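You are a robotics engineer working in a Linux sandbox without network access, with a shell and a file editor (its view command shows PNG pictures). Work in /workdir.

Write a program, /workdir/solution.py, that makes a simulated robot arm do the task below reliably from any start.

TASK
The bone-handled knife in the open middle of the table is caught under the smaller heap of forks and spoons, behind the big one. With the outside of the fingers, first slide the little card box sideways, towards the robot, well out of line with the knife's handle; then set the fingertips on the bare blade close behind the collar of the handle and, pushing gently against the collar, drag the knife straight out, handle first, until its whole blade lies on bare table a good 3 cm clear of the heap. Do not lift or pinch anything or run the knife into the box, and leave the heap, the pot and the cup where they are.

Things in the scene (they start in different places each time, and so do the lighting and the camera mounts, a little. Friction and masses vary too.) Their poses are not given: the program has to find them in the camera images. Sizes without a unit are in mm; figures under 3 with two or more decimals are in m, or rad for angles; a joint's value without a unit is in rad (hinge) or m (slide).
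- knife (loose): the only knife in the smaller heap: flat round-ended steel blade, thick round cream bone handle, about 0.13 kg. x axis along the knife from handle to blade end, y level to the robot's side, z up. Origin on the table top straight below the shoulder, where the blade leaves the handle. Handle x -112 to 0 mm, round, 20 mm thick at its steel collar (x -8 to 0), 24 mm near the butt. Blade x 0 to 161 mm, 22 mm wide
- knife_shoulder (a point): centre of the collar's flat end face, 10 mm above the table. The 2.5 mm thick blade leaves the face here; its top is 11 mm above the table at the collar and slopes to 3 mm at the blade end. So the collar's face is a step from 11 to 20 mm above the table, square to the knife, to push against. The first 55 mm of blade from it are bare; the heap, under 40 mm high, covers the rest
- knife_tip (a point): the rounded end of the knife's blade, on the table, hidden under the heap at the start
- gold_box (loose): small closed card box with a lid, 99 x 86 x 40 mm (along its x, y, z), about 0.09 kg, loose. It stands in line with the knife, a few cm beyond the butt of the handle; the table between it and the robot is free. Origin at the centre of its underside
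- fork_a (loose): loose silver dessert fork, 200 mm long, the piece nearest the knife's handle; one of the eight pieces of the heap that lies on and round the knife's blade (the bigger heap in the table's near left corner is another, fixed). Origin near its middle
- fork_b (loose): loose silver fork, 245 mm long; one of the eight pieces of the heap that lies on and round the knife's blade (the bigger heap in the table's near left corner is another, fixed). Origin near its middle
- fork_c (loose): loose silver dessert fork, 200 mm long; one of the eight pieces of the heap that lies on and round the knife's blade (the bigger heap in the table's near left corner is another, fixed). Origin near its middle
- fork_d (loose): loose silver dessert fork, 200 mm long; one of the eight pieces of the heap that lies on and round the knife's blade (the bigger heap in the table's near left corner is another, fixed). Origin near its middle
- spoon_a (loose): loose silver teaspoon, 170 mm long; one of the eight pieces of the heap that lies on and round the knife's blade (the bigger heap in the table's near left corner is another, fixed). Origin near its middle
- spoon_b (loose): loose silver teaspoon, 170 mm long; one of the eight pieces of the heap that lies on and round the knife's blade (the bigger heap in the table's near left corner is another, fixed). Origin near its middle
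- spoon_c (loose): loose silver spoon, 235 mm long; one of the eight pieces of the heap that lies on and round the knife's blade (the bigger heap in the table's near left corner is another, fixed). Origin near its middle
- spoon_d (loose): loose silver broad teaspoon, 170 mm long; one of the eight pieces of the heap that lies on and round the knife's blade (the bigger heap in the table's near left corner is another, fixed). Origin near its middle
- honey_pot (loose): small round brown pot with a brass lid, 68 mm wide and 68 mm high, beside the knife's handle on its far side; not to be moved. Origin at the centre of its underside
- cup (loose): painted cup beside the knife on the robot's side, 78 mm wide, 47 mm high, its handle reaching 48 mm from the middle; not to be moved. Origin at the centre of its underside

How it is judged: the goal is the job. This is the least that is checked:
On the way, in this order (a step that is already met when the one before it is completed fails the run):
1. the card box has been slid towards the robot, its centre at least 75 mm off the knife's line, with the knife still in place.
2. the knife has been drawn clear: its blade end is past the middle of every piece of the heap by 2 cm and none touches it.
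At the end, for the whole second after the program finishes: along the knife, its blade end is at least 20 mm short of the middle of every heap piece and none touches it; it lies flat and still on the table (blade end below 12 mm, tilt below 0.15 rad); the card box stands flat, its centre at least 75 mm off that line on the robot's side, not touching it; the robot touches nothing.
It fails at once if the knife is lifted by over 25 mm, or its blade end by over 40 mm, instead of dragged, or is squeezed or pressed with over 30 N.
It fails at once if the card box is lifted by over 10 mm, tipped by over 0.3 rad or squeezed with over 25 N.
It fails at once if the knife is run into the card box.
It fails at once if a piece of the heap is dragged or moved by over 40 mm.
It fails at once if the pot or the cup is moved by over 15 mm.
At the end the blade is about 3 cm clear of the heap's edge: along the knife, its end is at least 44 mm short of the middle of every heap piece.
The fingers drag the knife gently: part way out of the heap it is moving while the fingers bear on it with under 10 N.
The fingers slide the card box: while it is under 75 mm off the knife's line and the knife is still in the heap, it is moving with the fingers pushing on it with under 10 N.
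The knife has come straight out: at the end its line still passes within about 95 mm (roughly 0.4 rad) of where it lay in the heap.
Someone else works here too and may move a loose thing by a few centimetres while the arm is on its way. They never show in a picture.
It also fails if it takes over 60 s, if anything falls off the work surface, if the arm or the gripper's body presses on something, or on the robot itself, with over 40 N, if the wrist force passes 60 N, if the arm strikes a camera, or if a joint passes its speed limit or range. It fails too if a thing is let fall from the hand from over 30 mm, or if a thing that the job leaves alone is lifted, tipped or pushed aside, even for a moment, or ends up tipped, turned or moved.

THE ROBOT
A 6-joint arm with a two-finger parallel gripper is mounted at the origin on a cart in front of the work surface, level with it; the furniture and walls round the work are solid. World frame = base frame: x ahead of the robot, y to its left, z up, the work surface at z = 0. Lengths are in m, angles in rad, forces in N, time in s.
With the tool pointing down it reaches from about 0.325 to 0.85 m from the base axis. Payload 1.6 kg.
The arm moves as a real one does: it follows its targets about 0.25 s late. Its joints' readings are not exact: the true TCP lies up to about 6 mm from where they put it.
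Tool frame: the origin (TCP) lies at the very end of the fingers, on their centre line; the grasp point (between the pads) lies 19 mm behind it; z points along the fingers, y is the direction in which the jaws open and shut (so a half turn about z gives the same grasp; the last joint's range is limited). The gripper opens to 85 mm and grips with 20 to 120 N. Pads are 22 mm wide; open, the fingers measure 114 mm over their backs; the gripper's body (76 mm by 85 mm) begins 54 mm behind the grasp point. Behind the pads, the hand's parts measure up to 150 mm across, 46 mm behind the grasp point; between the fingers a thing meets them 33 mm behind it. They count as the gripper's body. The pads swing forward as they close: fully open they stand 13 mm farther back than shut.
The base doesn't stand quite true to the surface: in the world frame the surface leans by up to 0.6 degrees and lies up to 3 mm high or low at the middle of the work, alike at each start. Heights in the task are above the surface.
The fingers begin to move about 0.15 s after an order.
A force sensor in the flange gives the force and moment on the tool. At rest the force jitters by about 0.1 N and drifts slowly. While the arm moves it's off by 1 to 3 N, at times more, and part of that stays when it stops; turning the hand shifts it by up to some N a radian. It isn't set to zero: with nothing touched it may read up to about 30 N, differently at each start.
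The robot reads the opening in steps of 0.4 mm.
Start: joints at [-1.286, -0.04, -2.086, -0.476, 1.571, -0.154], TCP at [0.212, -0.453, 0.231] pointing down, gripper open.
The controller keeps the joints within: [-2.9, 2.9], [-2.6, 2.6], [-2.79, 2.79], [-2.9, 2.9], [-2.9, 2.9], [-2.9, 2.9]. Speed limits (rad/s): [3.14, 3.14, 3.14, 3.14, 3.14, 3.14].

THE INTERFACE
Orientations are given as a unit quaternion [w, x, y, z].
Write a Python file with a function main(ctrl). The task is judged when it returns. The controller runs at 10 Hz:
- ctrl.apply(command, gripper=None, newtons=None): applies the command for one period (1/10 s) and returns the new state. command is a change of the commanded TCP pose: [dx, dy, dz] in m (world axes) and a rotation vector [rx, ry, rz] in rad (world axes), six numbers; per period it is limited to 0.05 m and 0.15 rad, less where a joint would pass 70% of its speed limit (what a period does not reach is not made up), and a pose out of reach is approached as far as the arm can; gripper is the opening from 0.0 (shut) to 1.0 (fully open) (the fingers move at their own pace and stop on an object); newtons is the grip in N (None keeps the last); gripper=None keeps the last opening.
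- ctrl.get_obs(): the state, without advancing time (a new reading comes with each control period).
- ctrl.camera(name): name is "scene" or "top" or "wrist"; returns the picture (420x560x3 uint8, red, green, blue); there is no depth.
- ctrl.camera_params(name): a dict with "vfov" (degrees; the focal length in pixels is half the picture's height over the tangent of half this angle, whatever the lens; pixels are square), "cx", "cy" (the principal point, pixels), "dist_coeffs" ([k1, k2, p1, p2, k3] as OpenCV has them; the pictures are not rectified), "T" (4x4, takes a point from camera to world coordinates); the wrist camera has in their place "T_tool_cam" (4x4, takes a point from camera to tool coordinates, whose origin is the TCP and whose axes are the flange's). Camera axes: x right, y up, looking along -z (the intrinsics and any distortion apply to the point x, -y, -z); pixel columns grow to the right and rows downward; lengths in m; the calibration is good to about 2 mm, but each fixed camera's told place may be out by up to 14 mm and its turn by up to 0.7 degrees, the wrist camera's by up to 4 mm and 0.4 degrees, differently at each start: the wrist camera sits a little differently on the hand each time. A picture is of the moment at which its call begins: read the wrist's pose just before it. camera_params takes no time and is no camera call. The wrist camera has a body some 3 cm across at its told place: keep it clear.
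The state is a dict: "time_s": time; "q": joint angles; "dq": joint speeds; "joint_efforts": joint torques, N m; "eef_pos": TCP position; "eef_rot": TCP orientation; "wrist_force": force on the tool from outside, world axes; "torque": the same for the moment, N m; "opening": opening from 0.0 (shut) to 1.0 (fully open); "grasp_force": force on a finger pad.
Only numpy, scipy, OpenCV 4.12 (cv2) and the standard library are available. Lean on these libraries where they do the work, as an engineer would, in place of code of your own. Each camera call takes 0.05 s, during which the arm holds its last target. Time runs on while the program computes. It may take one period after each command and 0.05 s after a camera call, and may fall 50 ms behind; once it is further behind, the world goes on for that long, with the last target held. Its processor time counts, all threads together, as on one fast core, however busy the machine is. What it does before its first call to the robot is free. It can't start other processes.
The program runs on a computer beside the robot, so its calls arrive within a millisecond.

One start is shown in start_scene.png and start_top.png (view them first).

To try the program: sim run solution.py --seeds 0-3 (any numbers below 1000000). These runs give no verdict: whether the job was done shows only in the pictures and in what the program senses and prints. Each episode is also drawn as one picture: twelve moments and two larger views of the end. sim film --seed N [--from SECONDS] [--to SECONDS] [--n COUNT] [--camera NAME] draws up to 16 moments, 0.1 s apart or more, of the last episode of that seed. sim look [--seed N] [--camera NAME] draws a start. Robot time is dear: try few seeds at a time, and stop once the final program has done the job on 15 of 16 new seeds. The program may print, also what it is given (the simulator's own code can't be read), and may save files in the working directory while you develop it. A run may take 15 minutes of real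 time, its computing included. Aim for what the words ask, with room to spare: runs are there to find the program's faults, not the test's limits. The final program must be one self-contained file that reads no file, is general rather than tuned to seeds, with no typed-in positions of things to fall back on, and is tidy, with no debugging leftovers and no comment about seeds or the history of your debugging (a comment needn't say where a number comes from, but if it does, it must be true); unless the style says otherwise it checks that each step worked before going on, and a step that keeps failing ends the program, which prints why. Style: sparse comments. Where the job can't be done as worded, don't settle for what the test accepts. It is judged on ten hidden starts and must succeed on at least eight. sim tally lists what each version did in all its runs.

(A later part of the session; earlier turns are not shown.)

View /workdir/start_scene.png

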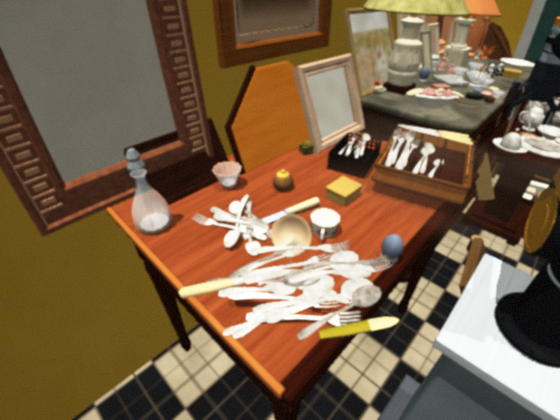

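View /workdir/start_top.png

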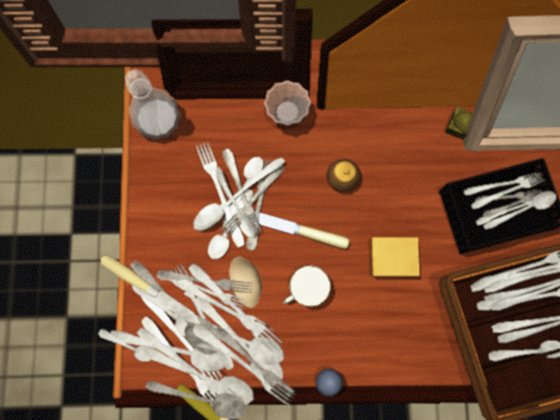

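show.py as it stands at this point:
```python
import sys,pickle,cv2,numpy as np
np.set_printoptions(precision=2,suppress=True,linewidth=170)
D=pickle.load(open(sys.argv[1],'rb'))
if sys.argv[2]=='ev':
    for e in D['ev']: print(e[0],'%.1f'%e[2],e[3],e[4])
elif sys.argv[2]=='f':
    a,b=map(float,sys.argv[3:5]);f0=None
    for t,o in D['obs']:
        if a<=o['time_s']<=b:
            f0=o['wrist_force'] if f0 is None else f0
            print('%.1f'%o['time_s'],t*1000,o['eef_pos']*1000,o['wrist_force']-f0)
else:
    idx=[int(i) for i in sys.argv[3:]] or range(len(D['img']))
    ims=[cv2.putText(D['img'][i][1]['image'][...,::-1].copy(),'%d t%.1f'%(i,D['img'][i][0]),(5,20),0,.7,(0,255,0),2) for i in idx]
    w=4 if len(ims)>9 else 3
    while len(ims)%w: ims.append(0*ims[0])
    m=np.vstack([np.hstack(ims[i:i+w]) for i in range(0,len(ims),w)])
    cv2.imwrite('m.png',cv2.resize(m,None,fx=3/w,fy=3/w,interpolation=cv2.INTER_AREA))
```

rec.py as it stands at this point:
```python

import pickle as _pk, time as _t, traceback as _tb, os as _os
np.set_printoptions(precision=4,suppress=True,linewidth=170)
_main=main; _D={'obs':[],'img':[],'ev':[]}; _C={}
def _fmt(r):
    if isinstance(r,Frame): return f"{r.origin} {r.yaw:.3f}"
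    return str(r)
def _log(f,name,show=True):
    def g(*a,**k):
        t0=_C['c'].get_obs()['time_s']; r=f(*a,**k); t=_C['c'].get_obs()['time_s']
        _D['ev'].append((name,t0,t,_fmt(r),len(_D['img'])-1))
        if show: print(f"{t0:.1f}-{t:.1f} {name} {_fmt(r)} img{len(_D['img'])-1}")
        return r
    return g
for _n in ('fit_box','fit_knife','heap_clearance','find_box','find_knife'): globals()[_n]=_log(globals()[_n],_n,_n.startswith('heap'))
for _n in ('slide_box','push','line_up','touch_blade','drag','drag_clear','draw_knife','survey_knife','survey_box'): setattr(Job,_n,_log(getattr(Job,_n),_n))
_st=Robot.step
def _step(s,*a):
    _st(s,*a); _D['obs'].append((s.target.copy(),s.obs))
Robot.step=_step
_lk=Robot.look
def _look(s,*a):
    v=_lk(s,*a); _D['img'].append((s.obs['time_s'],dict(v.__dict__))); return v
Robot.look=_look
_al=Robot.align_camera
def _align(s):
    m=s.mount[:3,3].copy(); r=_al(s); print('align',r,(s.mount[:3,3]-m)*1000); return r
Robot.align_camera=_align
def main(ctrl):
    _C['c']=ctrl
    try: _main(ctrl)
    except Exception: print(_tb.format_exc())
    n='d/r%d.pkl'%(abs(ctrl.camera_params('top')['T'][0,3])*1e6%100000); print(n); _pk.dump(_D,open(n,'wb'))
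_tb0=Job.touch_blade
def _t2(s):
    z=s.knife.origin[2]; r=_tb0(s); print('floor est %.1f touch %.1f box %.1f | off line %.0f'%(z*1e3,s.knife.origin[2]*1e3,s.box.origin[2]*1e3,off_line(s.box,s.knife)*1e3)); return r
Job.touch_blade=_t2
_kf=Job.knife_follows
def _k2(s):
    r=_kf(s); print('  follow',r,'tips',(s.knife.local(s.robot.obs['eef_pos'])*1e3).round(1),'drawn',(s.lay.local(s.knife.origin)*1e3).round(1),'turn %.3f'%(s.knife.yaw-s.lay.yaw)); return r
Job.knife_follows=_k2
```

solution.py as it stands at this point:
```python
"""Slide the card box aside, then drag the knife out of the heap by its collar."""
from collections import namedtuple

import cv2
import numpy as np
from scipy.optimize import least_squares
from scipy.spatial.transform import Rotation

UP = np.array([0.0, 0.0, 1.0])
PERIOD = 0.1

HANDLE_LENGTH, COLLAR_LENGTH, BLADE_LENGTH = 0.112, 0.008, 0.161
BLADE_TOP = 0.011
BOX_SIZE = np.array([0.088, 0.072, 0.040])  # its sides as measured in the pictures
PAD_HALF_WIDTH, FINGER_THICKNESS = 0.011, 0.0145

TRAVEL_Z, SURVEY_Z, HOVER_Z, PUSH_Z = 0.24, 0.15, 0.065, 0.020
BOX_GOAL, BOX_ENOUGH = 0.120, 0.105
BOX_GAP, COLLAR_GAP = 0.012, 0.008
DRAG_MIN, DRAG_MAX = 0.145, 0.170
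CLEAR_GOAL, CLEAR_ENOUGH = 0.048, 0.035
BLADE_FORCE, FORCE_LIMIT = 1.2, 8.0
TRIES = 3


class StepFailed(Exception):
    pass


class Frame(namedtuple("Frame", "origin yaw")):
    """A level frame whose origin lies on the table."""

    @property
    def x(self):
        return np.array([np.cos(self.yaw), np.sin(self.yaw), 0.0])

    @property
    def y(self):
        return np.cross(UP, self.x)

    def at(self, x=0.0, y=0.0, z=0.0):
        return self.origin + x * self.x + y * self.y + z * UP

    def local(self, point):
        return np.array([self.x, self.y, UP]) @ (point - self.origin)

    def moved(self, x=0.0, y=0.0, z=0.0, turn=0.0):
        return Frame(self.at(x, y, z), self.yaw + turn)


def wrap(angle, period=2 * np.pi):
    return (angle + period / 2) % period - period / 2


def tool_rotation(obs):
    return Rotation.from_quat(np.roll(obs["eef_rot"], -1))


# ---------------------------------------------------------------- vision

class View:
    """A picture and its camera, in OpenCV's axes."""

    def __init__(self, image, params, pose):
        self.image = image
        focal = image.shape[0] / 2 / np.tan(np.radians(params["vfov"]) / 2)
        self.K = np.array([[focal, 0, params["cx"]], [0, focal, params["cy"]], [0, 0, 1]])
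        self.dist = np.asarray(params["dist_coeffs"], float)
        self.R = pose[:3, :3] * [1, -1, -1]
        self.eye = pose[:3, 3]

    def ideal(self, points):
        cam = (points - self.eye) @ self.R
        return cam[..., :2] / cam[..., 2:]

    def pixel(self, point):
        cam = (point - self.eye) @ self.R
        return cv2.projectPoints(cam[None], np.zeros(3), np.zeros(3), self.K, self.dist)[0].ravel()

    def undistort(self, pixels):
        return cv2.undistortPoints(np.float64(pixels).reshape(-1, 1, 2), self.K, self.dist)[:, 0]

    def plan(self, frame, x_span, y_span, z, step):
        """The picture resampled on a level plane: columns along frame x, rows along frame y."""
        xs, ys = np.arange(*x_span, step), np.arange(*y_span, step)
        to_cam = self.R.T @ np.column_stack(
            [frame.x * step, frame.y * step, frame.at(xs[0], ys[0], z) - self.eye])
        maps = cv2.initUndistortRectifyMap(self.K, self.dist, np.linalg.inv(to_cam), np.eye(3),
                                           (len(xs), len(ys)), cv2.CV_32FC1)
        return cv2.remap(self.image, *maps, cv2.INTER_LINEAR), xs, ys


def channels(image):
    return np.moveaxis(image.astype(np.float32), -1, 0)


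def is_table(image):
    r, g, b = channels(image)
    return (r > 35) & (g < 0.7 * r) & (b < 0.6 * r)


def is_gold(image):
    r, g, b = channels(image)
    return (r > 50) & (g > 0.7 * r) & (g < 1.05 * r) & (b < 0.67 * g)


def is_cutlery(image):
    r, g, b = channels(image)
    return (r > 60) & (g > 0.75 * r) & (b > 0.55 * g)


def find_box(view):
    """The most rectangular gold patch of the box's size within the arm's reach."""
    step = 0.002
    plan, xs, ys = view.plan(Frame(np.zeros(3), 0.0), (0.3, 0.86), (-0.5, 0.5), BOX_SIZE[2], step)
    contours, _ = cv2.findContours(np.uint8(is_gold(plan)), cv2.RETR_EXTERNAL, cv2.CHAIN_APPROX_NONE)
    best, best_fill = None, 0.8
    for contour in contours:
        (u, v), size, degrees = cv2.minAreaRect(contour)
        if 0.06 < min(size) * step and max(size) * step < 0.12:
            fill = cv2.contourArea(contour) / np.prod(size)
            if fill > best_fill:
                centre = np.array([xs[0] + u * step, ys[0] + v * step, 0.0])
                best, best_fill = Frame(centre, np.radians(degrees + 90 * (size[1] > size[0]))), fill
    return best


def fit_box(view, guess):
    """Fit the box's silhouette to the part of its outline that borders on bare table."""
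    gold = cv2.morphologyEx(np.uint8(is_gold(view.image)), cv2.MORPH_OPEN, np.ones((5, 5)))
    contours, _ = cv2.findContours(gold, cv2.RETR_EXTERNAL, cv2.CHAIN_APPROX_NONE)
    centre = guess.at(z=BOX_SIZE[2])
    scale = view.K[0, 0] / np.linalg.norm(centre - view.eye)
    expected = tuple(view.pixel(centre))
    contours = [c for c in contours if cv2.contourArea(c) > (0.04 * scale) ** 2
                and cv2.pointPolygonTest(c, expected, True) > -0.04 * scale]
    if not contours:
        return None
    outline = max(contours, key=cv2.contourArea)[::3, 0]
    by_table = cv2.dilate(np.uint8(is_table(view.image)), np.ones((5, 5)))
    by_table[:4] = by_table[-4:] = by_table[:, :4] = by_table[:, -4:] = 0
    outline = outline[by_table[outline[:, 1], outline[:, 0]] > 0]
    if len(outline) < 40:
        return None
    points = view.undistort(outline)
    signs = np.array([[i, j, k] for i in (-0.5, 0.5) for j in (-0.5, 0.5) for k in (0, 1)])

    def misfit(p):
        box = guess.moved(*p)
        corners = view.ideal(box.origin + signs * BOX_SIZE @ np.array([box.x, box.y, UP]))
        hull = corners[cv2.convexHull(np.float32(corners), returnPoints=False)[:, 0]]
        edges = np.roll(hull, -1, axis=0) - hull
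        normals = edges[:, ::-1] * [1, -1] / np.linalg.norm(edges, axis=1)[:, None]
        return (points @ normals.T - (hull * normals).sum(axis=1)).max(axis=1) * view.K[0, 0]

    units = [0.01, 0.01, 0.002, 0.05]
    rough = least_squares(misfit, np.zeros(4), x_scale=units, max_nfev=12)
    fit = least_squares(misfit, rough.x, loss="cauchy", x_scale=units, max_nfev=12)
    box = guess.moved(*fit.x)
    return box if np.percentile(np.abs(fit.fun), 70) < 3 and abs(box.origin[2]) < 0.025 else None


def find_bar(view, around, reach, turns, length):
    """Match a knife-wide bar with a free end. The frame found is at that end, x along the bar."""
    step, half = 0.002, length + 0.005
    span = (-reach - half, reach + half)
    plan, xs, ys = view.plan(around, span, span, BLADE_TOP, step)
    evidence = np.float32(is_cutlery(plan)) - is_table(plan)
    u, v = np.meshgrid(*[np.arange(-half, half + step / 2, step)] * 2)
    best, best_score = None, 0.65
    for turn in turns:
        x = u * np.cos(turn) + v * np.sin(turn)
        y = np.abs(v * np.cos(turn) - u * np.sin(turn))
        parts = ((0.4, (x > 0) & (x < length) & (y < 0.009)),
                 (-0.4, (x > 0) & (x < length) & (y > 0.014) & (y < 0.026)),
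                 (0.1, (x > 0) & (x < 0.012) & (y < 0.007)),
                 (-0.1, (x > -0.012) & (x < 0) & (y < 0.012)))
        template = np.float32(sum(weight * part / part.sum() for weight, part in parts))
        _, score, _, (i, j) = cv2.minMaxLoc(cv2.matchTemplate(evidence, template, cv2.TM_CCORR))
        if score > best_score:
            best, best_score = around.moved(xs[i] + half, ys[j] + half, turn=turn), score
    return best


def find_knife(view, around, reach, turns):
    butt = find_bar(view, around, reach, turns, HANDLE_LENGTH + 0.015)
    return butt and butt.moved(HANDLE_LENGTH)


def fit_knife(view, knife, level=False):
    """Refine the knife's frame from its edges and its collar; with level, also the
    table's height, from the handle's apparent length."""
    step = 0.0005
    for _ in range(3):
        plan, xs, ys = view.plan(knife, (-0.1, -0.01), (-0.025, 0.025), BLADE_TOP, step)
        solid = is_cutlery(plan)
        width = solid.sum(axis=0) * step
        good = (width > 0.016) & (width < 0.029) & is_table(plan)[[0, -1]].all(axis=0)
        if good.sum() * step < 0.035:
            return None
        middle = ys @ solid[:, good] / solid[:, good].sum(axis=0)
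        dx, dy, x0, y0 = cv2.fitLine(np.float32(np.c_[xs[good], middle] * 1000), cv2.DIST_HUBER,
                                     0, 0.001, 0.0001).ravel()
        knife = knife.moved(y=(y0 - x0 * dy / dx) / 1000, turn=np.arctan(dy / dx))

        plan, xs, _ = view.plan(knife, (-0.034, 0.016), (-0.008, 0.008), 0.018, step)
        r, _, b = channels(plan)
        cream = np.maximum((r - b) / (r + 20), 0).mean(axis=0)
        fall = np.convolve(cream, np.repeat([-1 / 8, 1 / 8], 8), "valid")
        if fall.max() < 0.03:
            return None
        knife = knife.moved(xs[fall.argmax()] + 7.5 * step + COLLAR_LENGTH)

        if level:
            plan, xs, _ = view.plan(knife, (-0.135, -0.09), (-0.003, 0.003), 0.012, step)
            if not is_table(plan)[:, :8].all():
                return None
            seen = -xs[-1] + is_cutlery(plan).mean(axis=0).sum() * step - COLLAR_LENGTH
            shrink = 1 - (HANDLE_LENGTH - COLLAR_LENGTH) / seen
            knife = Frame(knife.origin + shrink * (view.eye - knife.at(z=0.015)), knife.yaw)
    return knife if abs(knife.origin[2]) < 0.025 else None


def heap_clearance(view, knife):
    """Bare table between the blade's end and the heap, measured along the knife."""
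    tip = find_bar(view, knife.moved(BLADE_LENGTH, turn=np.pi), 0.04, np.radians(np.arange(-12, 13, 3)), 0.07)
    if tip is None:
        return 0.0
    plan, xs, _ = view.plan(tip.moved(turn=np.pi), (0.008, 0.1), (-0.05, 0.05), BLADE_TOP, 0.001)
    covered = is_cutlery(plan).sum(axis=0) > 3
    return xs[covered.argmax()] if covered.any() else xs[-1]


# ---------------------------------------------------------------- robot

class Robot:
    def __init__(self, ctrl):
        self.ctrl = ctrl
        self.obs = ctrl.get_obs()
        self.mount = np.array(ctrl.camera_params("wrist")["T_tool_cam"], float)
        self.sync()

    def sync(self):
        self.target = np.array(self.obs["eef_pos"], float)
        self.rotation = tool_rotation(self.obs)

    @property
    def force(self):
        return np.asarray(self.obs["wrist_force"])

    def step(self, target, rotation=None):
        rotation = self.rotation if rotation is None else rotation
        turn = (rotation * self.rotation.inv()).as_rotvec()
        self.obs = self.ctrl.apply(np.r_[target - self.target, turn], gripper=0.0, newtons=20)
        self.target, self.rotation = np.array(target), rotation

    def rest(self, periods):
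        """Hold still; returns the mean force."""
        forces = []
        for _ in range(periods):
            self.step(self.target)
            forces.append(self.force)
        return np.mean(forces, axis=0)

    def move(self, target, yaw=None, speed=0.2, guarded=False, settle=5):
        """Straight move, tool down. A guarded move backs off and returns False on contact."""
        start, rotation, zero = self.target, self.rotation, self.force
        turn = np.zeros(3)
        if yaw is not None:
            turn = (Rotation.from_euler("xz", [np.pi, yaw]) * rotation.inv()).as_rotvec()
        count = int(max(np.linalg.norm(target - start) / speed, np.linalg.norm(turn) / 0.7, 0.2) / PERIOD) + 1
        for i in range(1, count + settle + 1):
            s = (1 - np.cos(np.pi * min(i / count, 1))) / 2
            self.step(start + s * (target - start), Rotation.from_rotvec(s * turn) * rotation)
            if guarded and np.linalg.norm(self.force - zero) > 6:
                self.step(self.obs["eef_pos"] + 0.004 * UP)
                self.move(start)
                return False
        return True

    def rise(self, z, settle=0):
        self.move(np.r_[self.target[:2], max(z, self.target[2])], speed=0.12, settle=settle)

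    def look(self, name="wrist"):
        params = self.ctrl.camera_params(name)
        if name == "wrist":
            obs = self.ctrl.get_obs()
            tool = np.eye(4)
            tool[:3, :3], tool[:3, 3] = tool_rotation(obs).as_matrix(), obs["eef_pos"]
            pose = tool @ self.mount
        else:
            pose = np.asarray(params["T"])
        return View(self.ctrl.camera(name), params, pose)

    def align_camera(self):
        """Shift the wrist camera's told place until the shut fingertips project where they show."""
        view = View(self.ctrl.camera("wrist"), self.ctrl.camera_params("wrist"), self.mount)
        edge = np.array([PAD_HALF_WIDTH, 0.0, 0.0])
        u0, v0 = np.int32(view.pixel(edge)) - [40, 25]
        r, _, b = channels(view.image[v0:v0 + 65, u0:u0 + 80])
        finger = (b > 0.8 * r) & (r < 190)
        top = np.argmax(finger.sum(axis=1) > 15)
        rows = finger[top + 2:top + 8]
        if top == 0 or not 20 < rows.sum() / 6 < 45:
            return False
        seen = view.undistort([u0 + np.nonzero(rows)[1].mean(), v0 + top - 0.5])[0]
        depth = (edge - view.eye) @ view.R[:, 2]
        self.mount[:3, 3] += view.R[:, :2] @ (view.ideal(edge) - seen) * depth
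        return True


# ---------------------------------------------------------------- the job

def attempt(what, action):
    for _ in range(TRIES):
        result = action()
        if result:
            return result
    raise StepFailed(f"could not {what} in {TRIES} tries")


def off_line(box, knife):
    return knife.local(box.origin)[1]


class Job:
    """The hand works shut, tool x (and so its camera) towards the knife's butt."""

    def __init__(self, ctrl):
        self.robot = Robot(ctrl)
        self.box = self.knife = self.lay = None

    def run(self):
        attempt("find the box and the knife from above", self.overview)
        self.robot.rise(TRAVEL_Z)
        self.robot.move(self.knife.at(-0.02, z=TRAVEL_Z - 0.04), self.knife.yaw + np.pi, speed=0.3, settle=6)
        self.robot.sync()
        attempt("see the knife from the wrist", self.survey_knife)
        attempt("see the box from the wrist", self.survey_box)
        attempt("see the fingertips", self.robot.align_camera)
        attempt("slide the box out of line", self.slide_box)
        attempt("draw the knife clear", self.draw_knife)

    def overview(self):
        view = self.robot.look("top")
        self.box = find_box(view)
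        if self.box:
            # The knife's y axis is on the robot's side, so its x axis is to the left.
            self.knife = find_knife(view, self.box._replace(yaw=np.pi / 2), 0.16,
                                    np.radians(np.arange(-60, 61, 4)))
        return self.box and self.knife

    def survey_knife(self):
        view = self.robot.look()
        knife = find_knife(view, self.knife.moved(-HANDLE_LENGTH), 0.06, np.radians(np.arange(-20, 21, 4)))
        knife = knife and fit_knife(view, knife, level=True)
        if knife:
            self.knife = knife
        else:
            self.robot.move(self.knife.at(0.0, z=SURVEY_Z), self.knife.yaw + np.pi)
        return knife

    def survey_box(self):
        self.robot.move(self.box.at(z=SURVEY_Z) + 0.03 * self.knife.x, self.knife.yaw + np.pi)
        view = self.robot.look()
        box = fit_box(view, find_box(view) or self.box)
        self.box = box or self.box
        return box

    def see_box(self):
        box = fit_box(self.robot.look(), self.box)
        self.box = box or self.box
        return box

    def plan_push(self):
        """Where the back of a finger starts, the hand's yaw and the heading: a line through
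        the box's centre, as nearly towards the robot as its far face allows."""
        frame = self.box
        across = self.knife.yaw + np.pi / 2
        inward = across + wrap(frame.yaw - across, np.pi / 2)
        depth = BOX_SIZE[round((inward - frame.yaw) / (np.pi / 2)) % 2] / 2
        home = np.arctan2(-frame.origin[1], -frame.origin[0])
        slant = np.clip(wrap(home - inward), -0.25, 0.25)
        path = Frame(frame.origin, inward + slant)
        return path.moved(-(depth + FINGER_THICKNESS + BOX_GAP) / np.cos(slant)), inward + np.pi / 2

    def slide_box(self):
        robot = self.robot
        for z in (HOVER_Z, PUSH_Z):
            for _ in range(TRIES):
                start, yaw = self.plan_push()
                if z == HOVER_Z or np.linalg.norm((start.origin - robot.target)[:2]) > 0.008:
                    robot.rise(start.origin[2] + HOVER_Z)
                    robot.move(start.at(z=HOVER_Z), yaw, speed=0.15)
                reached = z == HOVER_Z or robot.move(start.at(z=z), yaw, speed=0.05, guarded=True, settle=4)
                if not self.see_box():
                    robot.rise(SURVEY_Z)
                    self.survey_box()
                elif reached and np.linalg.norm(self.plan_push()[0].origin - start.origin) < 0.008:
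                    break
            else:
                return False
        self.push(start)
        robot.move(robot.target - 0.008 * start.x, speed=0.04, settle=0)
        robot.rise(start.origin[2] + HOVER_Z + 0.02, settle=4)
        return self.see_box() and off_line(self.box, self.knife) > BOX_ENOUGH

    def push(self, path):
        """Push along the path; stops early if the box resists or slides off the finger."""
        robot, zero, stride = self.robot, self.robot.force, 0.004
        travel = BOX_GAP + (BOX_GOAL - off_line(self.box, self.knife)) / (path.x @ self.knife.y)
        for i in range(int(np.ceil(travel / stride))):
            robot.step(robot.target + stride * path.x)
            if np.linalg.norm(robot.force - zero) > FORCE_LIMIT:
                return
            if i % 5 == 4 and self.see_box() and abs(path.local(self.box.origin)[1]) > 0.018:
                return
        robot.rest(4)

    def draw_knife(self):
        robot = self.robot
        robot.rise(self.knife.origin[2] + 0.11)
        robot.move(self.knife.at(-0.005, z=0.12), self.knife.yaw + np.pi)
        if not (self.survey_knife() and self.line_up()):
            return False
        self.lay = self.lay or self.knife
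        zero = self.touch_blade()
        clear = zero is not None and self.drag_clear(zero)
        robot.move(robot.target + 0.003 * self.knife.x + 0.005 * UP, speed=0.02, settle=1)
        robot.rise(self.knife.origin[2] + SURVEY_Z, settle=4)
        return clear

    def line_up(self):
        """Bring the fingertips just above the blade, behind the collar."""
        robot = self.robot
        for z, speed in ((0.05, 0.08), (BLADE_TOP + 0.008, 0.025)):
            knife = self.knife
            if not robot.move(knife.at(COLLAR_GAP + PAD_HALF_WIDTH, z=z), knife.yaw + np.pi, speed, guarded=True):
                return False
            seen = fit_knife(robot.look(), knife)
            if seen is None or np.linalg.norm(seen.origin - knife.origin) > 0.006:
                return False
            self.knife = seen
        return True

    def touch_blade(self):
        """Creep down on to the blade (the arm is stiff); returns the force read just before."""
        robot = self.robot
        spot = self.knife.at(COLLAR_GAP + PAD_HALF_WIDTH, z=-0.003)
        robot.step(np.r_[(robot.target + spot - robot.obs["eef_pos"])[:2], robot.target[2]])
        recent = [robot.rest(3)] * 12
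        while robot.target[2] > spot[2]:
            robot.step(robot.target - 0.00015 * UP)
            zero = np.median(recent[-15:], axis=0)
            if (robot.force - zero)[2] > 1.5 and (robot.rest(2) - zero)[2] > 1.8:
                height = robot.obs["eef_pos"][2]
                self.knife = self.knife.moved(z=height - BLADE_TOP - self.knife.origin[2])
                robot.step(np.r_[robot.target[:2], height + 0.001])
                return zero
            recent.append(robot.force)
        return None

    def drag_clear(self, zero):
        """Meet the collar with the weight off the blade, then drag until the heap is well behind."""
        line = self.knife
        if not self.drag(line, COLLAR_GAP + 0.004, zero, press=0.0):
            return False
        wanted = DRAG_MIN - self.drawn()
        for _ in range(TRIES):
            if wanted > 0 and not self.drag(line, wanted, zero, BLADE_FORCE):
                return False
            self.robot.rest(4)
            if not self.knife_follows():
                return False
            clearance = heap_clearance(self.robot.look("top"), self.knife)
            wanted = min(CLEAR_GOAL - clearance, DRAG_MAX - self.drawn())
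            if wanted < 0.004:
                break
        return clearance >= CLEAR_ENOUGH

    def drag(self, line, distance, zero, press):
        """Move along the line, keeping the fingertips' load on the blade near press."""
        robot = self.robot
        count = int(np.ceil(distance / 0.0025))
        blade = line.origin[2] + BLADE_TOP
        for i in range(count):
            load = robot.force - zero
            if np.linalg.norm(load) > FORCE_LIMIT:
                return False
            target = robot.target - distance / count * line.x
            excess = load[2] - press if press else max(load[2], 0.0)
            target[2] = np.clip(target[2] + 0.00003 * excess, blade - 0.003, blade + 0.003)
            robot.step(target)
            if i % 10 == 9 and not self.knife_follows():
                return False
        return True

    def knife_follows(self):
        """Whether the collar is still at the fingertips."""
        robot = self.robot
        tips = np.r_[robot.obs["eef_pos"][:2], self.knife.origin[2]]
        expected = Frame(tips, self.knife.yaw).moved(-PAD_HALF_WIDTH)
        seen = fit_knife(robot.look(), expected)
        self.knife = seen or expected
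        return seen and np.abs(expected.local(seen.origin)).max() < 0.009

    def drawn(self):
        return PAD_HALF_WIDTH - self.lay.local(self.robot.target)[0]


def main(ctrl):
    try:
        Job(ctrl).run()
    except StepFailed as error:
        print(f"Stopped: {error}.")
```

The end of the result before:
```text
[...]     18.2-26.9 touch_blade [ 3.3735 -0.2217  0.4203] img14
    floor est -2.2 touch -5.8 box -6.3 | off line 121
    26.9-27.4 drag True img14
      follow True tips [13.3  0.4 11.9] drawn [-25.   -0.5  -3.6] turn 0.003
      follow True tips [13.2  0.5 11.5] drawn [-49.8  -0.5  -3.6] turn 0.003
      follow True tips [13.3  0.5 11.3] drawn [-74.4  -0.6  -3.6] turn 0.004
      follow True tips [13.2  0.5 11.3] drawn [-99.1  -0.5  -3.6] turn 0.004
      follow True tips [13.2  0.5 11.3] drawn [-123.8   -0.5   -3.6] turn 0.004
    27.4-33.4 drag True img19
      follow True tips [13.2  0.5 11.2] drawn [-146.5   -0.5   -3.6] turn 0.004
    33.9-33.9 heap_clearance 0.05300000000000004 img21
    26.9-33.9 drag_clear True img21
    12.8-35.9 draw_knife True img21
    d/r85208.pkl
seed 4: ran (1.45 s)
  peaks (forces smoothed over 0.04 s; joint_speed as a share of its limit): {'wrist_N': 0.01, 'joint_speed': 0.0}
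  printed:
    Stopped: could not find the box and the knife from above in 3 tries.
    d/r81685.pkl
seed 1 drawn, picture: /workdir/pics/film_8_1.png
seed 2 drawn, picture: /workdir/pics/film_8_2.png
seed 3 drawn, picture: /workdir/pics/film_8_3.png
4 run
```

```bash
cd /workdir; python3 show.py d/r81685.pkl ev; python3 show.py d/r77809.pkl ev | head -20; python3 show.py d/r77809.pkl f 27 35.2 | awk 'NR<16||NR%4==0'; cat > t4.py <<'E'
import pickle,cv2,numpy as np
from solution import *
D=pickle.load(open('d/r81685.pkl','rb'))
im=D['img'][0][1]['image']
m=np.dstack([is_cutlery(im),is_gold(im),is_table(im)]).astype('u1')*255
cv2.imwrite('m.png',cv2.resize(np.hstack([im[100:380,150:480,::-1],m[100:380,150:480]]),None,fx=2.5,fy=2.5,interpolation=0))
print(im[256,379],im[200,380],im[231,305])
E
python3 t4.py
```

View /workdir/m.png

```text
find_box 0.1 [0.816 0.464 0.   ] 0.000 0
find_knife 0.1 None 0
find_box 0.1 [0.816 0.464 0.   ] 0.000 1
find_knife 0.1 None 1
find_box 0.1 [0.816 0.464 0.   ] 0.000 2
find_knife 0.1 None 2
find_box 0.1 [ 0.5641 -0.0937  0.    ] 1.518 0
find_knife 0.1 [0.627  0.1139 0.    ] 1.292 0
find_knife 3.3 [0.6402 0.1018 0.    ] 1.292 1
fit_knife 3.3 [ 0.6412  0.0991 -0.004 ] 1.264 1
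survey_knife 3.3 [ 0.6412  0.0991 -0.004 ] 1.264 1
find_box 4.8 [ 0.5788 -0.1103  0.    ] 1.527 2
fit_box 4.8 [ 0.579  -0.1101 -0.0028] 1.529 2
survey_box 4.8 [ 0.579  -0.1101 -0.0028] 1.529 2
fit_box 6.5 [ 0.5725 -0.1092 -0.0089] 1.530 3
fit_box 7.7 [ 0.5732 -0.1095 -0.0074] 1.529 4
fit_box 9.1 [ 0.5729 -0.1099 -0.0073] 1.530 5
fit_box 9.6 [ 0.5745 -0.1105 -0.0037] 1.525 6
fit_box 10.2 [ 0.5551 -0.1069 -0.0038] 1.532 7
fit_box 10.7 [ 0.5355 -0.1032 -0.0038] 1.531 8
fit_box 11.2 [ 0.5158 -0.0995 -0.0039] 1.532 9
fit_box 11.8 [ 0.4961 -0.0957 -0.004 ] 1.532 10
fit_box 12.3 [ 0.4765 -0.092  -0.004 ] 1.532 11
push 13.1 None 11
fit_box 14.4 [ 0.4545 -0.0873 -0.0066] 1.531 12
slide_box 14.4 True 12
27.1 [640.61 114.02   5.83] [640.84 114.34   6.08] [0. 0. 0.]
27.1 [640.61 114.02   5.68] [640.84 114.34   5.94] [ 0.02 -0.54 -0.48]
27.2 [640.61 114.02   5.53] [640.84 114.34   5.78] [-0.03 -0.25 -0.29]
27.4 [640.61 114.02   5.38] [640.84 114.34   5.63] [ 0.01 -0.36  0.09]
27.4 [640.61 114.02   5.23] [640.88 114.34   5.54] [ 0.19 -0.03 -0.69]
27.6 [640.61 114.02   5.08] [640.93 114.32   5.46] [-0.36 -0.3   0.41]
27.6 [640.61 114.02   4.93] [640.99 114.3    5.39] [-0.69 -0.24  0.6 ]
27.8 [640.61 114.02   4.78] [641.06 114.28   5.33] [-1.02 -0.01  2.13]
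27.9 [640.61 114.02   4.78] [641.13 114.26   5.28] [-1.47  0.29  3.02]
27.9 [640.61 114.02   4.78] [641.19 114.24   5.24] [-1.63  0.06  3.46]
28.1 [640.61 114.02   6.24] [641.2  114.24   5.22] [-1.19  0.18  4.36]
28.1 [639.89 111.73   6.38] [641.2  114.23   5.22] [-1.23  0.5   4.47]
28.2 [639.17 109.44   6.52] [641.3  114.08   5.26] [-0.53  1.62  3.34]
28.4 [638.45 107.15   6.63] [640.77 112.67   5.37] [1.12 0.85 1.88]
28.4 [637.72 104.86   6.7 ] [639.63 110.6    5.39] [0.39 0.54 1.34]
28.6 [637.   102.58   6.75] [638.54 108.3    5.45] [0.12 0.18 0.02]
28.9 [634.03  93.17   6.59] [635.85  99.04   6.3 ] [ 0.34  0.79 -1.07]
29.4 [631.06  83.76   6.35] [633.04  89.67   6.37] [-0.07  0.08 -0.88]
29.8 [628.09  74.35   6.17] [629.99  79.77   6.26] [ 0.01  0.36 -0.59]
30.2 [625.11  64.94   6.02] [627.12  70.82   6.02] [ 0.13  0.99 -0.77]
30.6 [622.14  55.53   5.88] [624.15  61.41   5.86] [ 0.71  0.98 -0.12]
31.1 [619.17  46.12   5.76] [621.13  51.89   5.73] [-0.13  0.79 -0.6 ]
31.4 [616.2   36.71   5.64] [618.23  42.59   5.64] [-0.34  0.38  0.43]
31.9 [613.23  27.3    5.59] [615.12  32.69   5.59] [0.14 0.67 0.05]
32.3 [610.26  17.89   5.53] [612.31  23.76   5.54] [0.07 0.69 1.21]
32.7 [607.28   8.48   5.54] [609.33  14.37   5.5 ] [-0.12  0.84  1.84]
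33.1 [604.31  -0.93   5.66] [606.26   4.85   5.48] [-0.04  1.07  1.49]
33.5 [601.34 -10.34   5.7 ] [603.25  -4.47   5.49] [0.02 1.41 0.79]
34.0 [598.37 -19.75   5.65] [600.13 -14.38   5.51] [ 0.76 -0.01  0.39]
34.4 [595.4  -29.16   5.58] [597.36 -23.3    5.49] [-0.02  0.63 -0.43]
34.8 [594.65 -31.51   5.54] [595.15 -30.41   5.47] [0.58 0.14 0.15]
[250 234 117] [195  88  42] [251 252 239]
```

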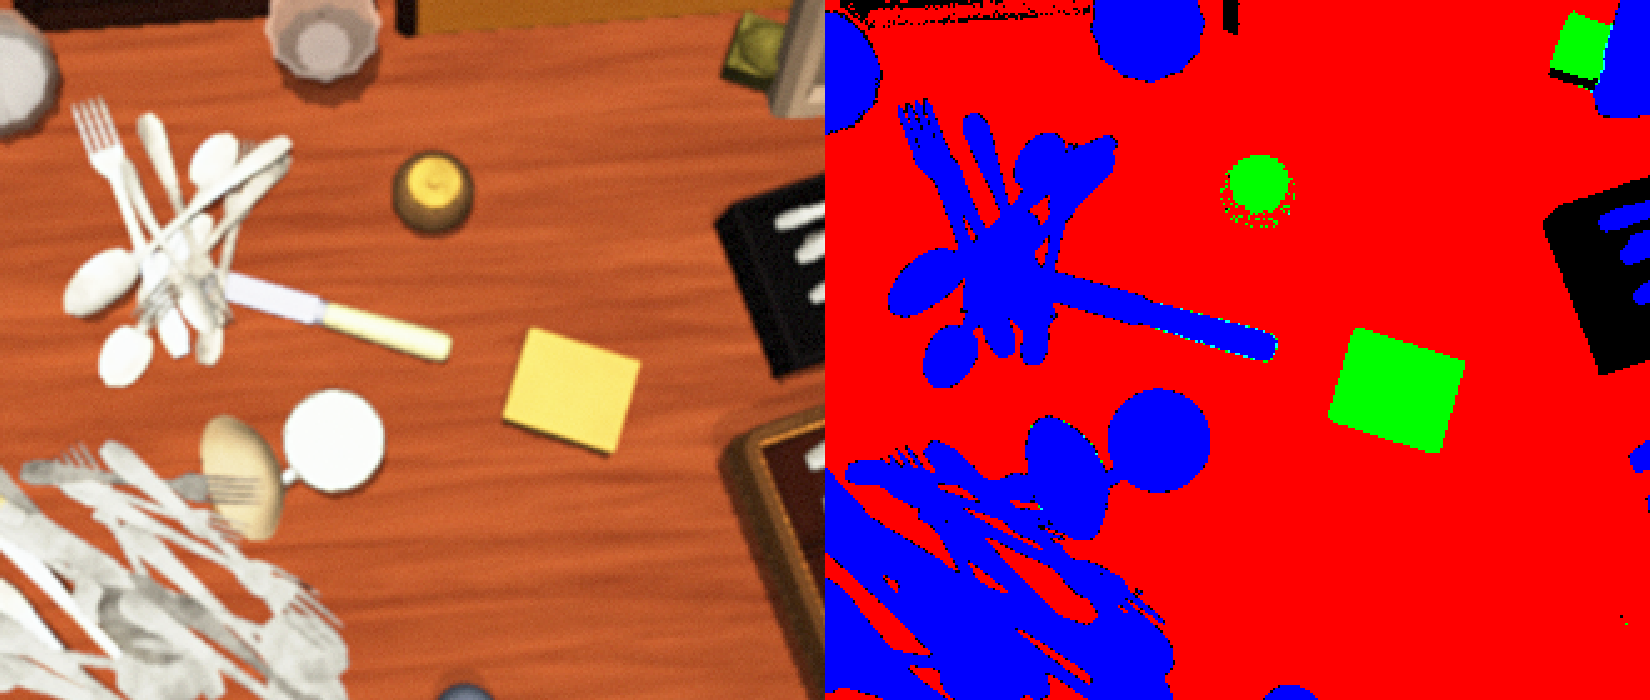

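```bash
cd /workdir; python3 show.py d/r77809.pkl f 6.3 10; python3 - <<'E'
import pickle,numpy as np,glob
for f in glob.glob('d/r*.pkl'):
    D=pickle.load(open(f,'rb'))
    if D['obs']:
        F=np.array([o['wrist_force'] for t,o in D['obs']]);T=np.array([o['time_s'] for t,o in D['obs']]);d=np.linalg.norm(np.diff(F,axis=0),axis=1);i=np.argsort(-d)[:6]
        print(f,[(round(T[k+1],1),round(d[k],1)) for k in i])
E
```

```text
6.3 [ 641.05 -121.87   62.24] [ 639.38 -120.63   64.47] [0. 0. 0.]
6.4 [ 641.05 -121.87   62.24] [ 640.41 -121.13   63.35] [-0.36 -0.01  0.87]
6.5 [ 641.05 -121.87   62.24] [ 640.9  -121.34   62.78] [ 0.33 -0.31  0.45]
6.7 [ 641.05 -121.87   62.24] [ 641.17 -121.46   62.4 ] [0.35 0.24 0.54]
6.8 [ 641.05 -121.87   62.24] [ 641.24 -121.48   62.28] [0.47 0.26 0.63]
6.8 [ 641.05 -121.87   62.24] [ 641.27 -121.44   62.21] [0.39 0.22 0.7 ]
7.0 [ 639.44 -121.66   60.69] [ 641.33 -121.36   62.2 ] [0.4  0.4  0.45]
7.0 [ 636.2  -121.25   57.61] [ 641.8  -121.32   62.57] [ 1.05 -0.48  0.29]
7.2 [ 634.59 -121.04   56.06] [ 640.47 -120.84   61.25] [0.17 0.25 0.76]
7.2 [ 634.59 -121.04   56.06] [ 638.31 -119.97   58.98] [-0.32 -0.24  0.26]
7.3 [ 634.59 -121.04   56.06] [ 636.76 -119.9    57.5 ] [-0.24 -0.78  0.58]
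7.5 [ 634.59 -121.04   56.06] [ 635.89 -120.1    56.75] [ 0.2  -0.19  0.56]
7.5 [ 634.59 -121.04   56.06] [ 635.39 -120.37   56.38] [-0.02 -0.24  0.54]
7.7 [ 634.59 -121.04   56.06] [ 635.13 -120.53   56.19] [ 0.4  -0.3   0.52]
7.8 [ 634.61 -121.05   54.75] [ 634.96 -120.64   56.03] [ 0.28 -0.18  1.34]
7.9 [ 634.66 -121.07   50.98] [ 634.96 -120.69   55.56] [ 0.41 -0.26  0.82]
8.0 [ 634.75 -121.11   45.2 ] [ 634.99 -120.72   53.9 ] [ 0.48 -0.05  1.4 ]
8.1 [ 634.85 -121.16   38.11] [ 635.02 -120.75   50.57] [-0.04 -0.22  1.27]
8.2 [ 634.97 -121.21   30.56] [ 635.07 -120.78   45.6 ] [0.33 0.67 0.28]
8.3 [ 635.07 -121.26   23.47] [ 635.13 -120.8    39.43] [-0.11 -0.06  1.25]
8.4 [ 635.16 -121.3    17.69] [ 635.19 -120.83   32.72] [0.66 0.05 0.77]
8.5 [ 635.21 -121.33   13.92] [ 635.24 -120.91   26.24] [ 0.67 -0.15  0.59]
8.6 [ 635.23 -121.34   12.61] [ 635.21 -120.95   20.69] [-0.24  0.75  0.12]
8.7 [ 635.23 -121.34   12.61] [ 635.15 -120.94   16.73] [-0.01 -0.27  0.27]
8.8 [ 635.23 -121.34   12.61] [ 635.13 -120.94   14.46] [-0.01  0.04  0.24]
8.9 [ 635.23 -121.34   12.61] [ 635.14 -120.94   13.33] [-0.01 -0.12  1.08]
9.0 [ 635.23 -121.34   12.61] [ 635.14 -120.94   12.78] [ 0.08 -0.21  0.76]
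9.2 [ 631.3  -120.59   12.61] [ 635.2  -120.98   12.56] [ 0.5  -0.27  0.8 ]
9.2 [ 627.37 -119.84   12.61] [ 634.34 -120.81   11.96] [1.02 0.14 0.82]
9.3 [ 623.45 -119.09   12.61] [ 631.26 -120.15   10.9 ] [ 0.2  -0.37  0.49]
9.4 [ 619.52 -118.34   12.61] [ 628.18 -119.58   11.34] [ 0.46 -0.35  0.56]
9.6 [ 615.59 -117.58   12.61] [ 624.76 -118.91   11.84] [0.84 0.41 0.64]
9.7 [ 611.66 -116.83   12.61] [ 619.58 -117.87   12.22] [ 0.86 -0.05  0.58]
9.8 [ 607.73 -116.08   12.61] [ 616.41 -117.31   12.39] [-0.03 -0.72  0.91]
9.9 [ 603.8  -115.33   12.61] [ 612.93 -116.68   12.45] [ 0.23 -0.28  0.02]
10.0 [ 599.87 -114.58   12.61] [ 609.23 -115.99   12.48] [ 0.99 -0.06 -0.15]
d/r77809.pkl [(np.float64(1.8), np.float64(3.5)), (np.float64(2.0), np.float64(3.5)), (np.float64(17.6), np.float64(3.0)), (np.float64(1.2), np.float64(2.4)), (np.float64(15.2), np.float64(2.4)), (np.float64(17.6), np.float64(2.4))]
d/r87855.pkl [(np.float64(27.6), np.float64(4.1)), (np.float64(1.6), np.float64(2.7)), (np.float64(1.4), np.float64(2.5)), (np.float64(6.0), np.float64(2.4)), (np.float64(2.2), np.float64(2.4)), (np.float64(35.4), np.float64(2.2))]
d/r70844.pkl [(np.float64(33.6), np.float64(2.9)), (np.float64(33.7), np.float64(2.4)), (np.float64(2.0), np.float64(2.3)), (np.float64(26.6), np.float64(2.3)), (np.float64(13.4), np.float64(2.3)), (np.float64(1.2), np.float64(2.2))]
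d/r85208.pkl [(np.float64(27.2), np.float64(3.3)), (np.float64(2.0), np.float64(3.1)), (np.float64(13.8), np.float64(2.8)), (np.float64(1.6), np.float64(2.7)), (np.float64(27.1), np.float64(2.5)), (np.float64(1.8), np.float64(2.5))]
```

```bash
cd /workdir; python3 - <<'E'
s=open('solution.py').read()
def R(a,b):
    global s
    assert s.count(a)==1,a
    s=s.replace(a,b)
R('''"""The most rectangular gold patch of the box's size within the arm's reach."""''','''"""The most rectangular gold patch of the box's size with bare table round it."""''')
R('''            if fill > best_fill:
''','''            rim = cv2.boxPoints(((u, v), np.add(size, 10), degrees))
            ring = cv2.polylines(np.zeros(plan.shape[:2], np.uint8), [np.int32(rim)], True, 1) > 0
            if fill > best_fill and is_table(plan[ring]).sum() > 0.6 * cv2.arcLength(rim, True) / np.sqrt(2):
''')
R("is_table(plan[ring]).sum() > 0.6 * cv2.arcLength(rim, True) / np.sqrt(2)","is_table(plan[ring]).mean() > 0.6")
R("(0.3, 0.86), (-0.5, 0.5)","(0.25, 0.95), (-0.6, 0.6)")
R('0.011, 0.0145\n','0.011, 0.0145\nTIP_EDGE = np.array([0.009, 0.0, 0.0])  # the fingertips\' front edge as it shows, in the tool frame\n')
R('''        edge = np.array([PAD_HALF_WIDTH, 0.0, 0.0])
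''','')
s=s.replace('view.pixel(edge)','view.pixel(TIP_EDGE)').replace('(edge - view.eye)','(TIP_EDGE - view.eye)').replace('view.ideal(edge)','view.ideal(TIP_EDGE)')
R('''        attempt("see the fingertips", self.robot.align_camera)
''','')
R('''+ 0.03 * self.knife.x, self.knife.yaw + np.pi)
''','''+ 0.03 * self.knife.x, self.knife.yaw + np.pi)
        self.aligned = self.aligned or attempt("see the fingertips", self.robot.align_camera)
''')
R('self.box = self.knife = self.lay = None','self.box = self.knife = self.lay = None\n        self.aligned = False')
R('path = Frame(frame.origin, inward + slant)','path = Frame(np.r_[frame.origin[:2], self.knife.origin[2]], inward + slant)')
R('0.065, 0.020','0.062, 0.018')
R('BLADE_TOP + 0.008, 0.025','BLADE_TOP + 0.006, 0.025')
R('height + 0.001]','height + 0.0007]')
R('0.00003 * excess','0.00005 * excess')
R('''        attempt("draw the knife clear", self.draw_knife)
''','''        attempt("draw the knife clear", self.draw_knife)
        print("Done: the box is aside and the knife is clear of the heap.")
''')
open('solution.py','w').write(s)
E
sed -i "s/'survey_knife','survey_box')/'survey_knife','survey_box')/; s/_n.startswith('heap')/_n.startswith('heap')/" rec.py
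python3 - <<'E'
s=open('/workdir/rec.py').read()
s=s.replace("print('  follow'","(not r or s.drawn()>.14) and print('  follow'")
s+='''
_ov=Job.overview
def _o2(s):
    r=_ov(s); print('top: knife',_fmt(s.knife),'box',_fmt(s.box)); return r
Job.overview=_o2
'''
open('/workdir/rec.py','w').write(s)
E
for s in $(seq 12 41); do sim look --seed $s --camera top >/dev/null; done
cat > t5.py <<'E'
import pickle,glob,cv2,numpy as np
from solution import *
np.set_printoptions(precision=3,suppress=True)
p=pickle.load(open('d/p0.pkl','rb'))['top'][1]
for f in sorted(glob.glob('pics/look_*.png')):
    if f.endswith('_13.png'): continue
    v=View(cv2.imread(f)[...,::-1].copy(),p,p['T'])
    b=find_box(v);k=b and find_knife(v,b._replace(yaw=np.pi/2),.16,np.radians(np.arange(-60,61,4)))
    print(f,k and (k.origin[:2],round(k.yaw,2),k.local(b.origin)[:2],round(b.yaw-k.yaw,2),k.at(-.282)[:2]))
E
python3 t5.py;  cat solution.py rec.py > dev.py; sim run dev.py --seeds 4-8
```

```text
pics/look_1.png (array([0.64 , 0.099]), np.float64(1.15), array([-0.211,  0.015]), np.float64(0.08), array([ 0.525, -0.158]))
pics/look_10.png (array([0.661, 0.102]), np.float64(1.43), array([-0.216,  0.022]), np.float64(-0.02), array([ 0.622, -0.177]))
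pics/look_11.png (array([0.666, 0.133]), np.float64(1.29), array([-0.215, -0.003]), np.float64(0.21), array([ 0.588, -0.138]))
pics/look_12.png (array([0.627, 0.095]), np.float64(1.57), array([-0.222, -0.008]), np.float64(-0.05), array([ 0.627, -0.187]))
pics/look_14.png (array([0.628, 0.123]), np.float64(1.57), array([-0.202,  0.008]), np.float64(-0.05), array([ 0.628, -0.159]))
pics/look_15.png (array([0.676, 0.154]), np.float64(1.29), array([-0.205, -0.008]), np.float64(0.44), array([ 0.599, -0.117]))
pics/look_16.png (array([0.639, 0.121]), np.float64(1.57), array([-0.204, -0.01 ]), np.float64(0.26), array([ 0.639, -0.161]))
pics/look_17.png (array([0.659, 0.133]), np.float64(1.5), array([-0.218,  0.021]), np.float64(0.33), array([ 0.64 , -0.149]))
pics/look_18.png (array([0.65 , 0.124]), np.float64(1.36), array([-0.201,  0.022]), np.float64(0.18), array([ 0.591, -0.152]))
pics/look_19.png (array([0.671, 0.102]), np.float64(1.36), array([-0.211, -0.005]), np.float64(0.12), array([ 0.612, -0.173]))
pics/look_2.png (array([0.671, 0.119]), np.float64(1.29), array([-0.218,  0.001]), np.float64(0.24), array([ 0.594, -0.152]))
pics/look_20.png (array([0.653, 0.113]), np.float64(1.29), array([-0.216,  0.016]), np.float64(0.21), array([ 0.576, -0.158]))
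pics/look_21.png (array([0.646, 0.137]), np.float64(1.43), array([-0.219,  0.025]), np.float64(0.24), array([ 0.607, -0.143]))
pics/look_22.png (array([0.631, 0.145]), np.float64(1.43), array([-0.204, -0.009]), np.float64(-0.03), array([ 0.592, -0.135]))
pics/look_23.png (array([0.637, 0.117]), np.float64(1.29), array([-0.206, -0.019]), np.float64(0.15), array([ 0.559, -0.154]))
pics/look_24.png (array([0.617, 0.109]), np.float64(1.43), array([-0.21 , -0.018]), np.float64(0.19), array([ 0.578, -0.17 ]))
pics/look_25.png (array([0.624, 0.121]), np.float64(1.43), array([-0.216,  0.008]), np.float64(-0.18), array([ 0.585, -0.159]))
pics/look_26.png (array([0.642, 0.116]), np.float64(1.43), array([-0.219, -0.003]), np.float64(0.3), array([ 0.603, -0.164]))
pics/look_27.png (array([0.632, 0.109]), np.float64(1.29), array([-0.214, -0.   ]), np.float64(0.42), array([ 0.554, -0.163]))
pics/look_28.png (array([0.637, 0.12 ]), np.float64(1.43), array([-0.203, -0.011]), np.float64(0.14), array([ 0.597, -0.159]))
pics/look_29.png (array([0.663, 0.136]), np.float64(1.29), array([-0.216,  0.001]), np.float64(0.18), array([ 0.586, -0.135]))
pics/look_3.png (array([0.656, 0.117]), np.float64(1.64), array([-0.208, -0.001]), np.float64(-0.17), array([ 0.676, -0.164]))
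pics/look_30.png (array([0.641, 0.154]), np.float64(1.71), array([-0.211,  0.012]), np.float64(0.15), array([ 0.68 , -0.125]))
pics/look_31.png (array([0.622, 0.129]), np.float64(1.57), array([-0.208, -0.002]), np.float64(0.14), array([ 0.622, -0.153]))
pics/look_32.png (array([0.637, 0.123]), np.float64(1.43), array([-0.216, -0.009]), np.float64(-0.07), array([ 0.598, -0.157]))
pics/look_33.png (array([0.665, 0.111]), np.float64(1.5), array([-0.203,  0.016]), np.float64(0.17), array([ 0.645, -0.171]))
pics/look_34.png (array([0.662, 0.145]), np.float64(1.36), array([-0.213,  0.011]), np.float64(0.21), array([ 0.604, -0.131]))
pics/look_35.png (array([0.616, 0.13 ]), np.float64(1.15), array([-0.205,  0.011]), np.float64(0.18), array([ 0.501, -0.127]))
pics/look_36.png (array([0.646, 0.147]), np.float64(1.43), array([-0.202,  0.01 ]), np.float64(-0.03), array([ 0.607, -0.132]))
pics/look_37.png (array([0.63 , 0.136]), np.float64(1.57), array([-0.204, -0.002]), np.float64(-0.1), array([ 0.63 , -0.146]))
pics/look_38.png (array([0.629, 0.126]), np.float64(1.5), array([-0.2 , -0.01]), np.float64(0.15), array([ 0.609, -0.155]))
pics/look_39.png (array([0.64 , 0.142]), np.float64(1.5), array([-0.208,  0.019]), np.float64(-0.18), array([ 0.62 , -0.139]))
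pics/look_4.png (array([0.628, 0.106]), np.float64(1.43), array([-0.212,  0.01 ]), np.float64(-0.01), array([ 0.589, -0.174]))
pics/look_40.png (array([0.623, 0.109]), np.float64(1.36), array([-0.201,  0.016]), np.float64(0.42), array([ 0.565, -0.166]))
pics/look_41.png (array([0.664, 0.102]), np.float64(1.43), array([-0.218,  0.005]), np.float64(-0.14), array([ 0.625, -0.177]))
pics/look_42.png (array([0.63 , 0.112]), np.float64(1.08), array([-0.214, -0.013]), np.float64(-0.08), array([ 0.497, -0.137]))
pics/look_43.png (array([0.636, 0.119]), np.float64(1.5), array([-0.205, -0.013]), np.float64(0.2), array([ 0.617, -0.163]))
pics/look_5.png (array([0.639, 0.143]), np.float64(1.29), array([-0.211,  0.011]), np.float64(-0.04), array([ 0.561, -0.129]))
pics/look_6.png (array([0.655, 0.126]), np.float64(1.36), array([-0.21 , -0.021]), np.float64(0.24), array([ 0.596, -0.15 ]))
pics/look_7.png (array([0.662, 0.165]), np.float64(1.22), array([-0.21,  0.  ]), np.float64(-0.07), array([ 0.566, -0.1  ]))
pics/look_8.png (array([0.656, 0.119]), np.float64(1.36), array([-0.213,  0.005]), np.float64(-0.16), array([ 0.598, -0.157]))
pics/look_9.png (array([0.657, 0.116]), np.float64(1.5), array([-0.198, -0.002]), np.float64(0.07), array([ 0.637, -0.166]))
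seed 4: ran (33.7 s, 0.05 s of it while the program computed)
  peaks (forces smoothed over 0.04 s; joint_speed as a share of its limit): {'wrist_N': 4.24, 'joint_speed': 0.47}
  printed:
    top: knife [0.6328 0.1264 0.    ] 1.222 box [ 0.5505 -0.0669  0.    ] 1.172
    3.4-3.5 survey_knife [ 0.6453  0.1233 -0.0062] 1.217 img1
    align True [-2.0298  1.9366 -0.5619]
    3.5-5.0 survey_box [ 0.5634 -0.0694 -0.006 ] 1.198 img2
    8.1-11.8 push None img10
    5.0-13.2 slide_box True img11
    15.2-15.2 survey_knife [ 0.6441  0.1251 -0.0062] 1.217 img12
    15.2-18.8 line_up True img14
    18.8-23.4 touch_blade [-8.6503  1.9377 -1.7038] img14
    floor est -6.2 touch -5.8 box -9.3 | off line 119
    23.4-23.9 drag True img14
    23.9-29.9 drag True img19
      follow True tips [11.3 -0.2 11.3] drawn [-144.5    0.2    0.4] turn 0.004
    30.4-30.4 heap_clearance 0.05000000000000004 img21
    23.4-30.4 drag_clear True img21
    13.2-32.4 draw_knife True img21
    Done: the box is aside and the knife is clear of the heap.
    d/r81685.pkl
seed 5: ran (35.8 s)
  peaks (forces smoothed over 0.04 s; joint_speed as a share of its limit): {'wrist_N': 4.69, 'joint_speed': 0.45}
  printed:
    top: knife [0.6383 0.1086 0.    ] 1.361 box [ 0.609 -0.101  0.   ] 1.571
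    3.2-3.3 survey_knife [ 0.6391  0.11   -0.0048] 1.351 img1
    align True [-3.6457  0.8732 -1.0095]
    3.3-4.8 survey_box [ 0.612  -0.0988 -0.0033] 1.577 img2
    7.8-12.3 push None img11
    4.8-13.7 slide_box True img12
    15.6-15.7 survey_knife [ 0.639   0.113  -0.0037] 1.351 img13
    15.7-19.1 line_up True img15
    19.1-25.6 touch_blade [ 2.8939 -8.5337 -1.4428] img15
    floor est -3.7 touch -5.9 box -8.6 | off line 123
    25.6-26.1 drag True img15
    26.1-32.0 drag True img20
      follow True tips [10.7 -0.2 11.3] drawn [-144.     0.2   -2.1] turn -0.002
    32.5-32.5 heap_clearance 0.05000000000000004 img22
    25.6-32.5 drag_clear True img22
    13.7-34.5 draw_knife True img22
    Done: the box is aside and the knife is clear of the heap.
    d/r58404.pkl
seed 6: ran (37.75 s)
  peaks (forces smoothed over 0.04 s; joint_speed as a share of its limit): {'wrist_N': 4.04, 'joint_speed': 0.48}
  printed:
    top: knife [0.6358 0.1395 0.    ] 1.222 box [ 0.5654 -0.0598  0.    ] 1.180
    3.4-3.4 survey_knife [ 0.6324  0.1473 -0.0015] 1.242 img1
    align True [0.8225 0.9863 0.2279]
    3.4-4.9 survey_box [ 0.5638 -0.0534 -0.0001] 1.186 img2
    7.9-12.0 push None img10
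    4.9-13.3 slide_box True img11
    15.3-15.4 survey_knife [ 0.6309  0.1461 -0.0003] 1.242 img12
    15.4-18.9 line_up True img14
    18.9-27.5 touch_blade [-1.7903  7.4089  1.4618] img14
    floor est -0.3 touch -5.7 box -4.9 | off line 125
    27.5-28.0 drag True img14
    28.0-34.0 drag True img19
      follow True tips [11.2  0.  11.3] drawn [-144.5    0.1   -5.5] turn 0.001
    34.5-34.5 heap_clearance 0.05300000000000004 img21
    27.5-34.5 drag_clear True img21
    13.3-36.5 draw_knife True img21
    Done: the box is aside and the knife is clear of the heap.
    d/r62603.pkl
seed 7: ran (35.6 s, 0.05 s of it while the program computed)
  peaks (forces smoothed over 0.04 s; joint_speed as a share of its limit): {'wrist_N': 3.97, 'joint_speed': 0.44}
  printed:
    top: knife [0.6309 0.0845 0.    ] 1.361 box [ 0.5816 -0.121   0.    ] 1.190
    3.3-3.4 survey_knife [ 0.6296  0.0885 -0.0032] 1.322 img1
    align True [0.0063 3.2367 0.0022]
    3.4-4.8 survey_box [ 0.5767 -0.119  -0.0024] 1.197 img2
    7.8-11.8 push None img10
    4.8-13.2 slide_box True img11
    15.1-15.2 survey_knife [ 0.6263  0.0881 -0.0032] 1.323 img12
    15.2-18.6 line_up True img14
    18.6-25.4 touch_blade [ 1.8937 -7.6959  0.4765] img14
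    floor est -3.2 touch -5.8 box -6.3 | off line 121
    25.4-25.9 drag True img14
    25.9-31.8 drag True img19
      follow True tips [11.2 -0.3 11.3] drawn [-144.5    0.1   -2.6] turn 0.003
    32.3-32.3 heap_clearance 0.05100000000000004 img21
    25.4-32.3 drag_clear True img21
    13.2-34.3 draw_knife True img21
    Done: the box is aside and the knife is clear of the heap.
    d/r77126.pkl
seed 8: ran (35.45 s)
  peaks (forces smoothed over 0.04 s; joint_speed as a share of its limit): {'wrist_N': 4.32, 'joint_speed': 0.43}
  printed:
    top: knife [0.6458 0.088  0.    ] 1.431 box [ 0.6142 -0.1109  0.    ] 1.460
    3.2-3.3 survey_knife [ 0.646   0.0991 -0.0033] 1.399 img1
    align True [0.8335 3.4909 0.2313]
    3.3-4.7 survey_box [ 0.6135 -0.1    -0.0036] 1.468 img2
    7.7-11.8 push None img10
    4.7-13.2 slide_box True img11
    15.1-15.1 survey_knife [ 0.6424  0.098  -0.0033] 1.400 img12
    15.1-18.6 line_up True img14
    18.6-25.2 touch_blade [-2.0118  2.4458  6.1938] img14
    floor est -3.3 touch -5.8 box -7.4 | off line 123
    25.2-25.7 drag True img14
    25.7-31.6 drag True img19
      follow True tips [11.2 -0.3 11.3] drawn [-144.5    0.2   -2.5] turn -0.001
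    32.1-32.1 heap_clearance 0.05300000000000004 img21
    25.2-32.1 drag_clear True img21
    13.2-34.1 draw_knife True img21
    Done: the box is aside and the knife is clear of the heap.
    d/r57101.pkl
seed 4 drawn, picture: /workdir/pics/film_13_4.png
seed 5 drawn, picture: /workdir/pics/film_13_5.png
seed 6 drawn, picture: /workdir/pics/film_13_6.png
seed 7 drawn, picture: /workdir/pics/film_13_7.png
seed 8 drawn, picture: /workdir/pics/film_13_8.png
5 run
```

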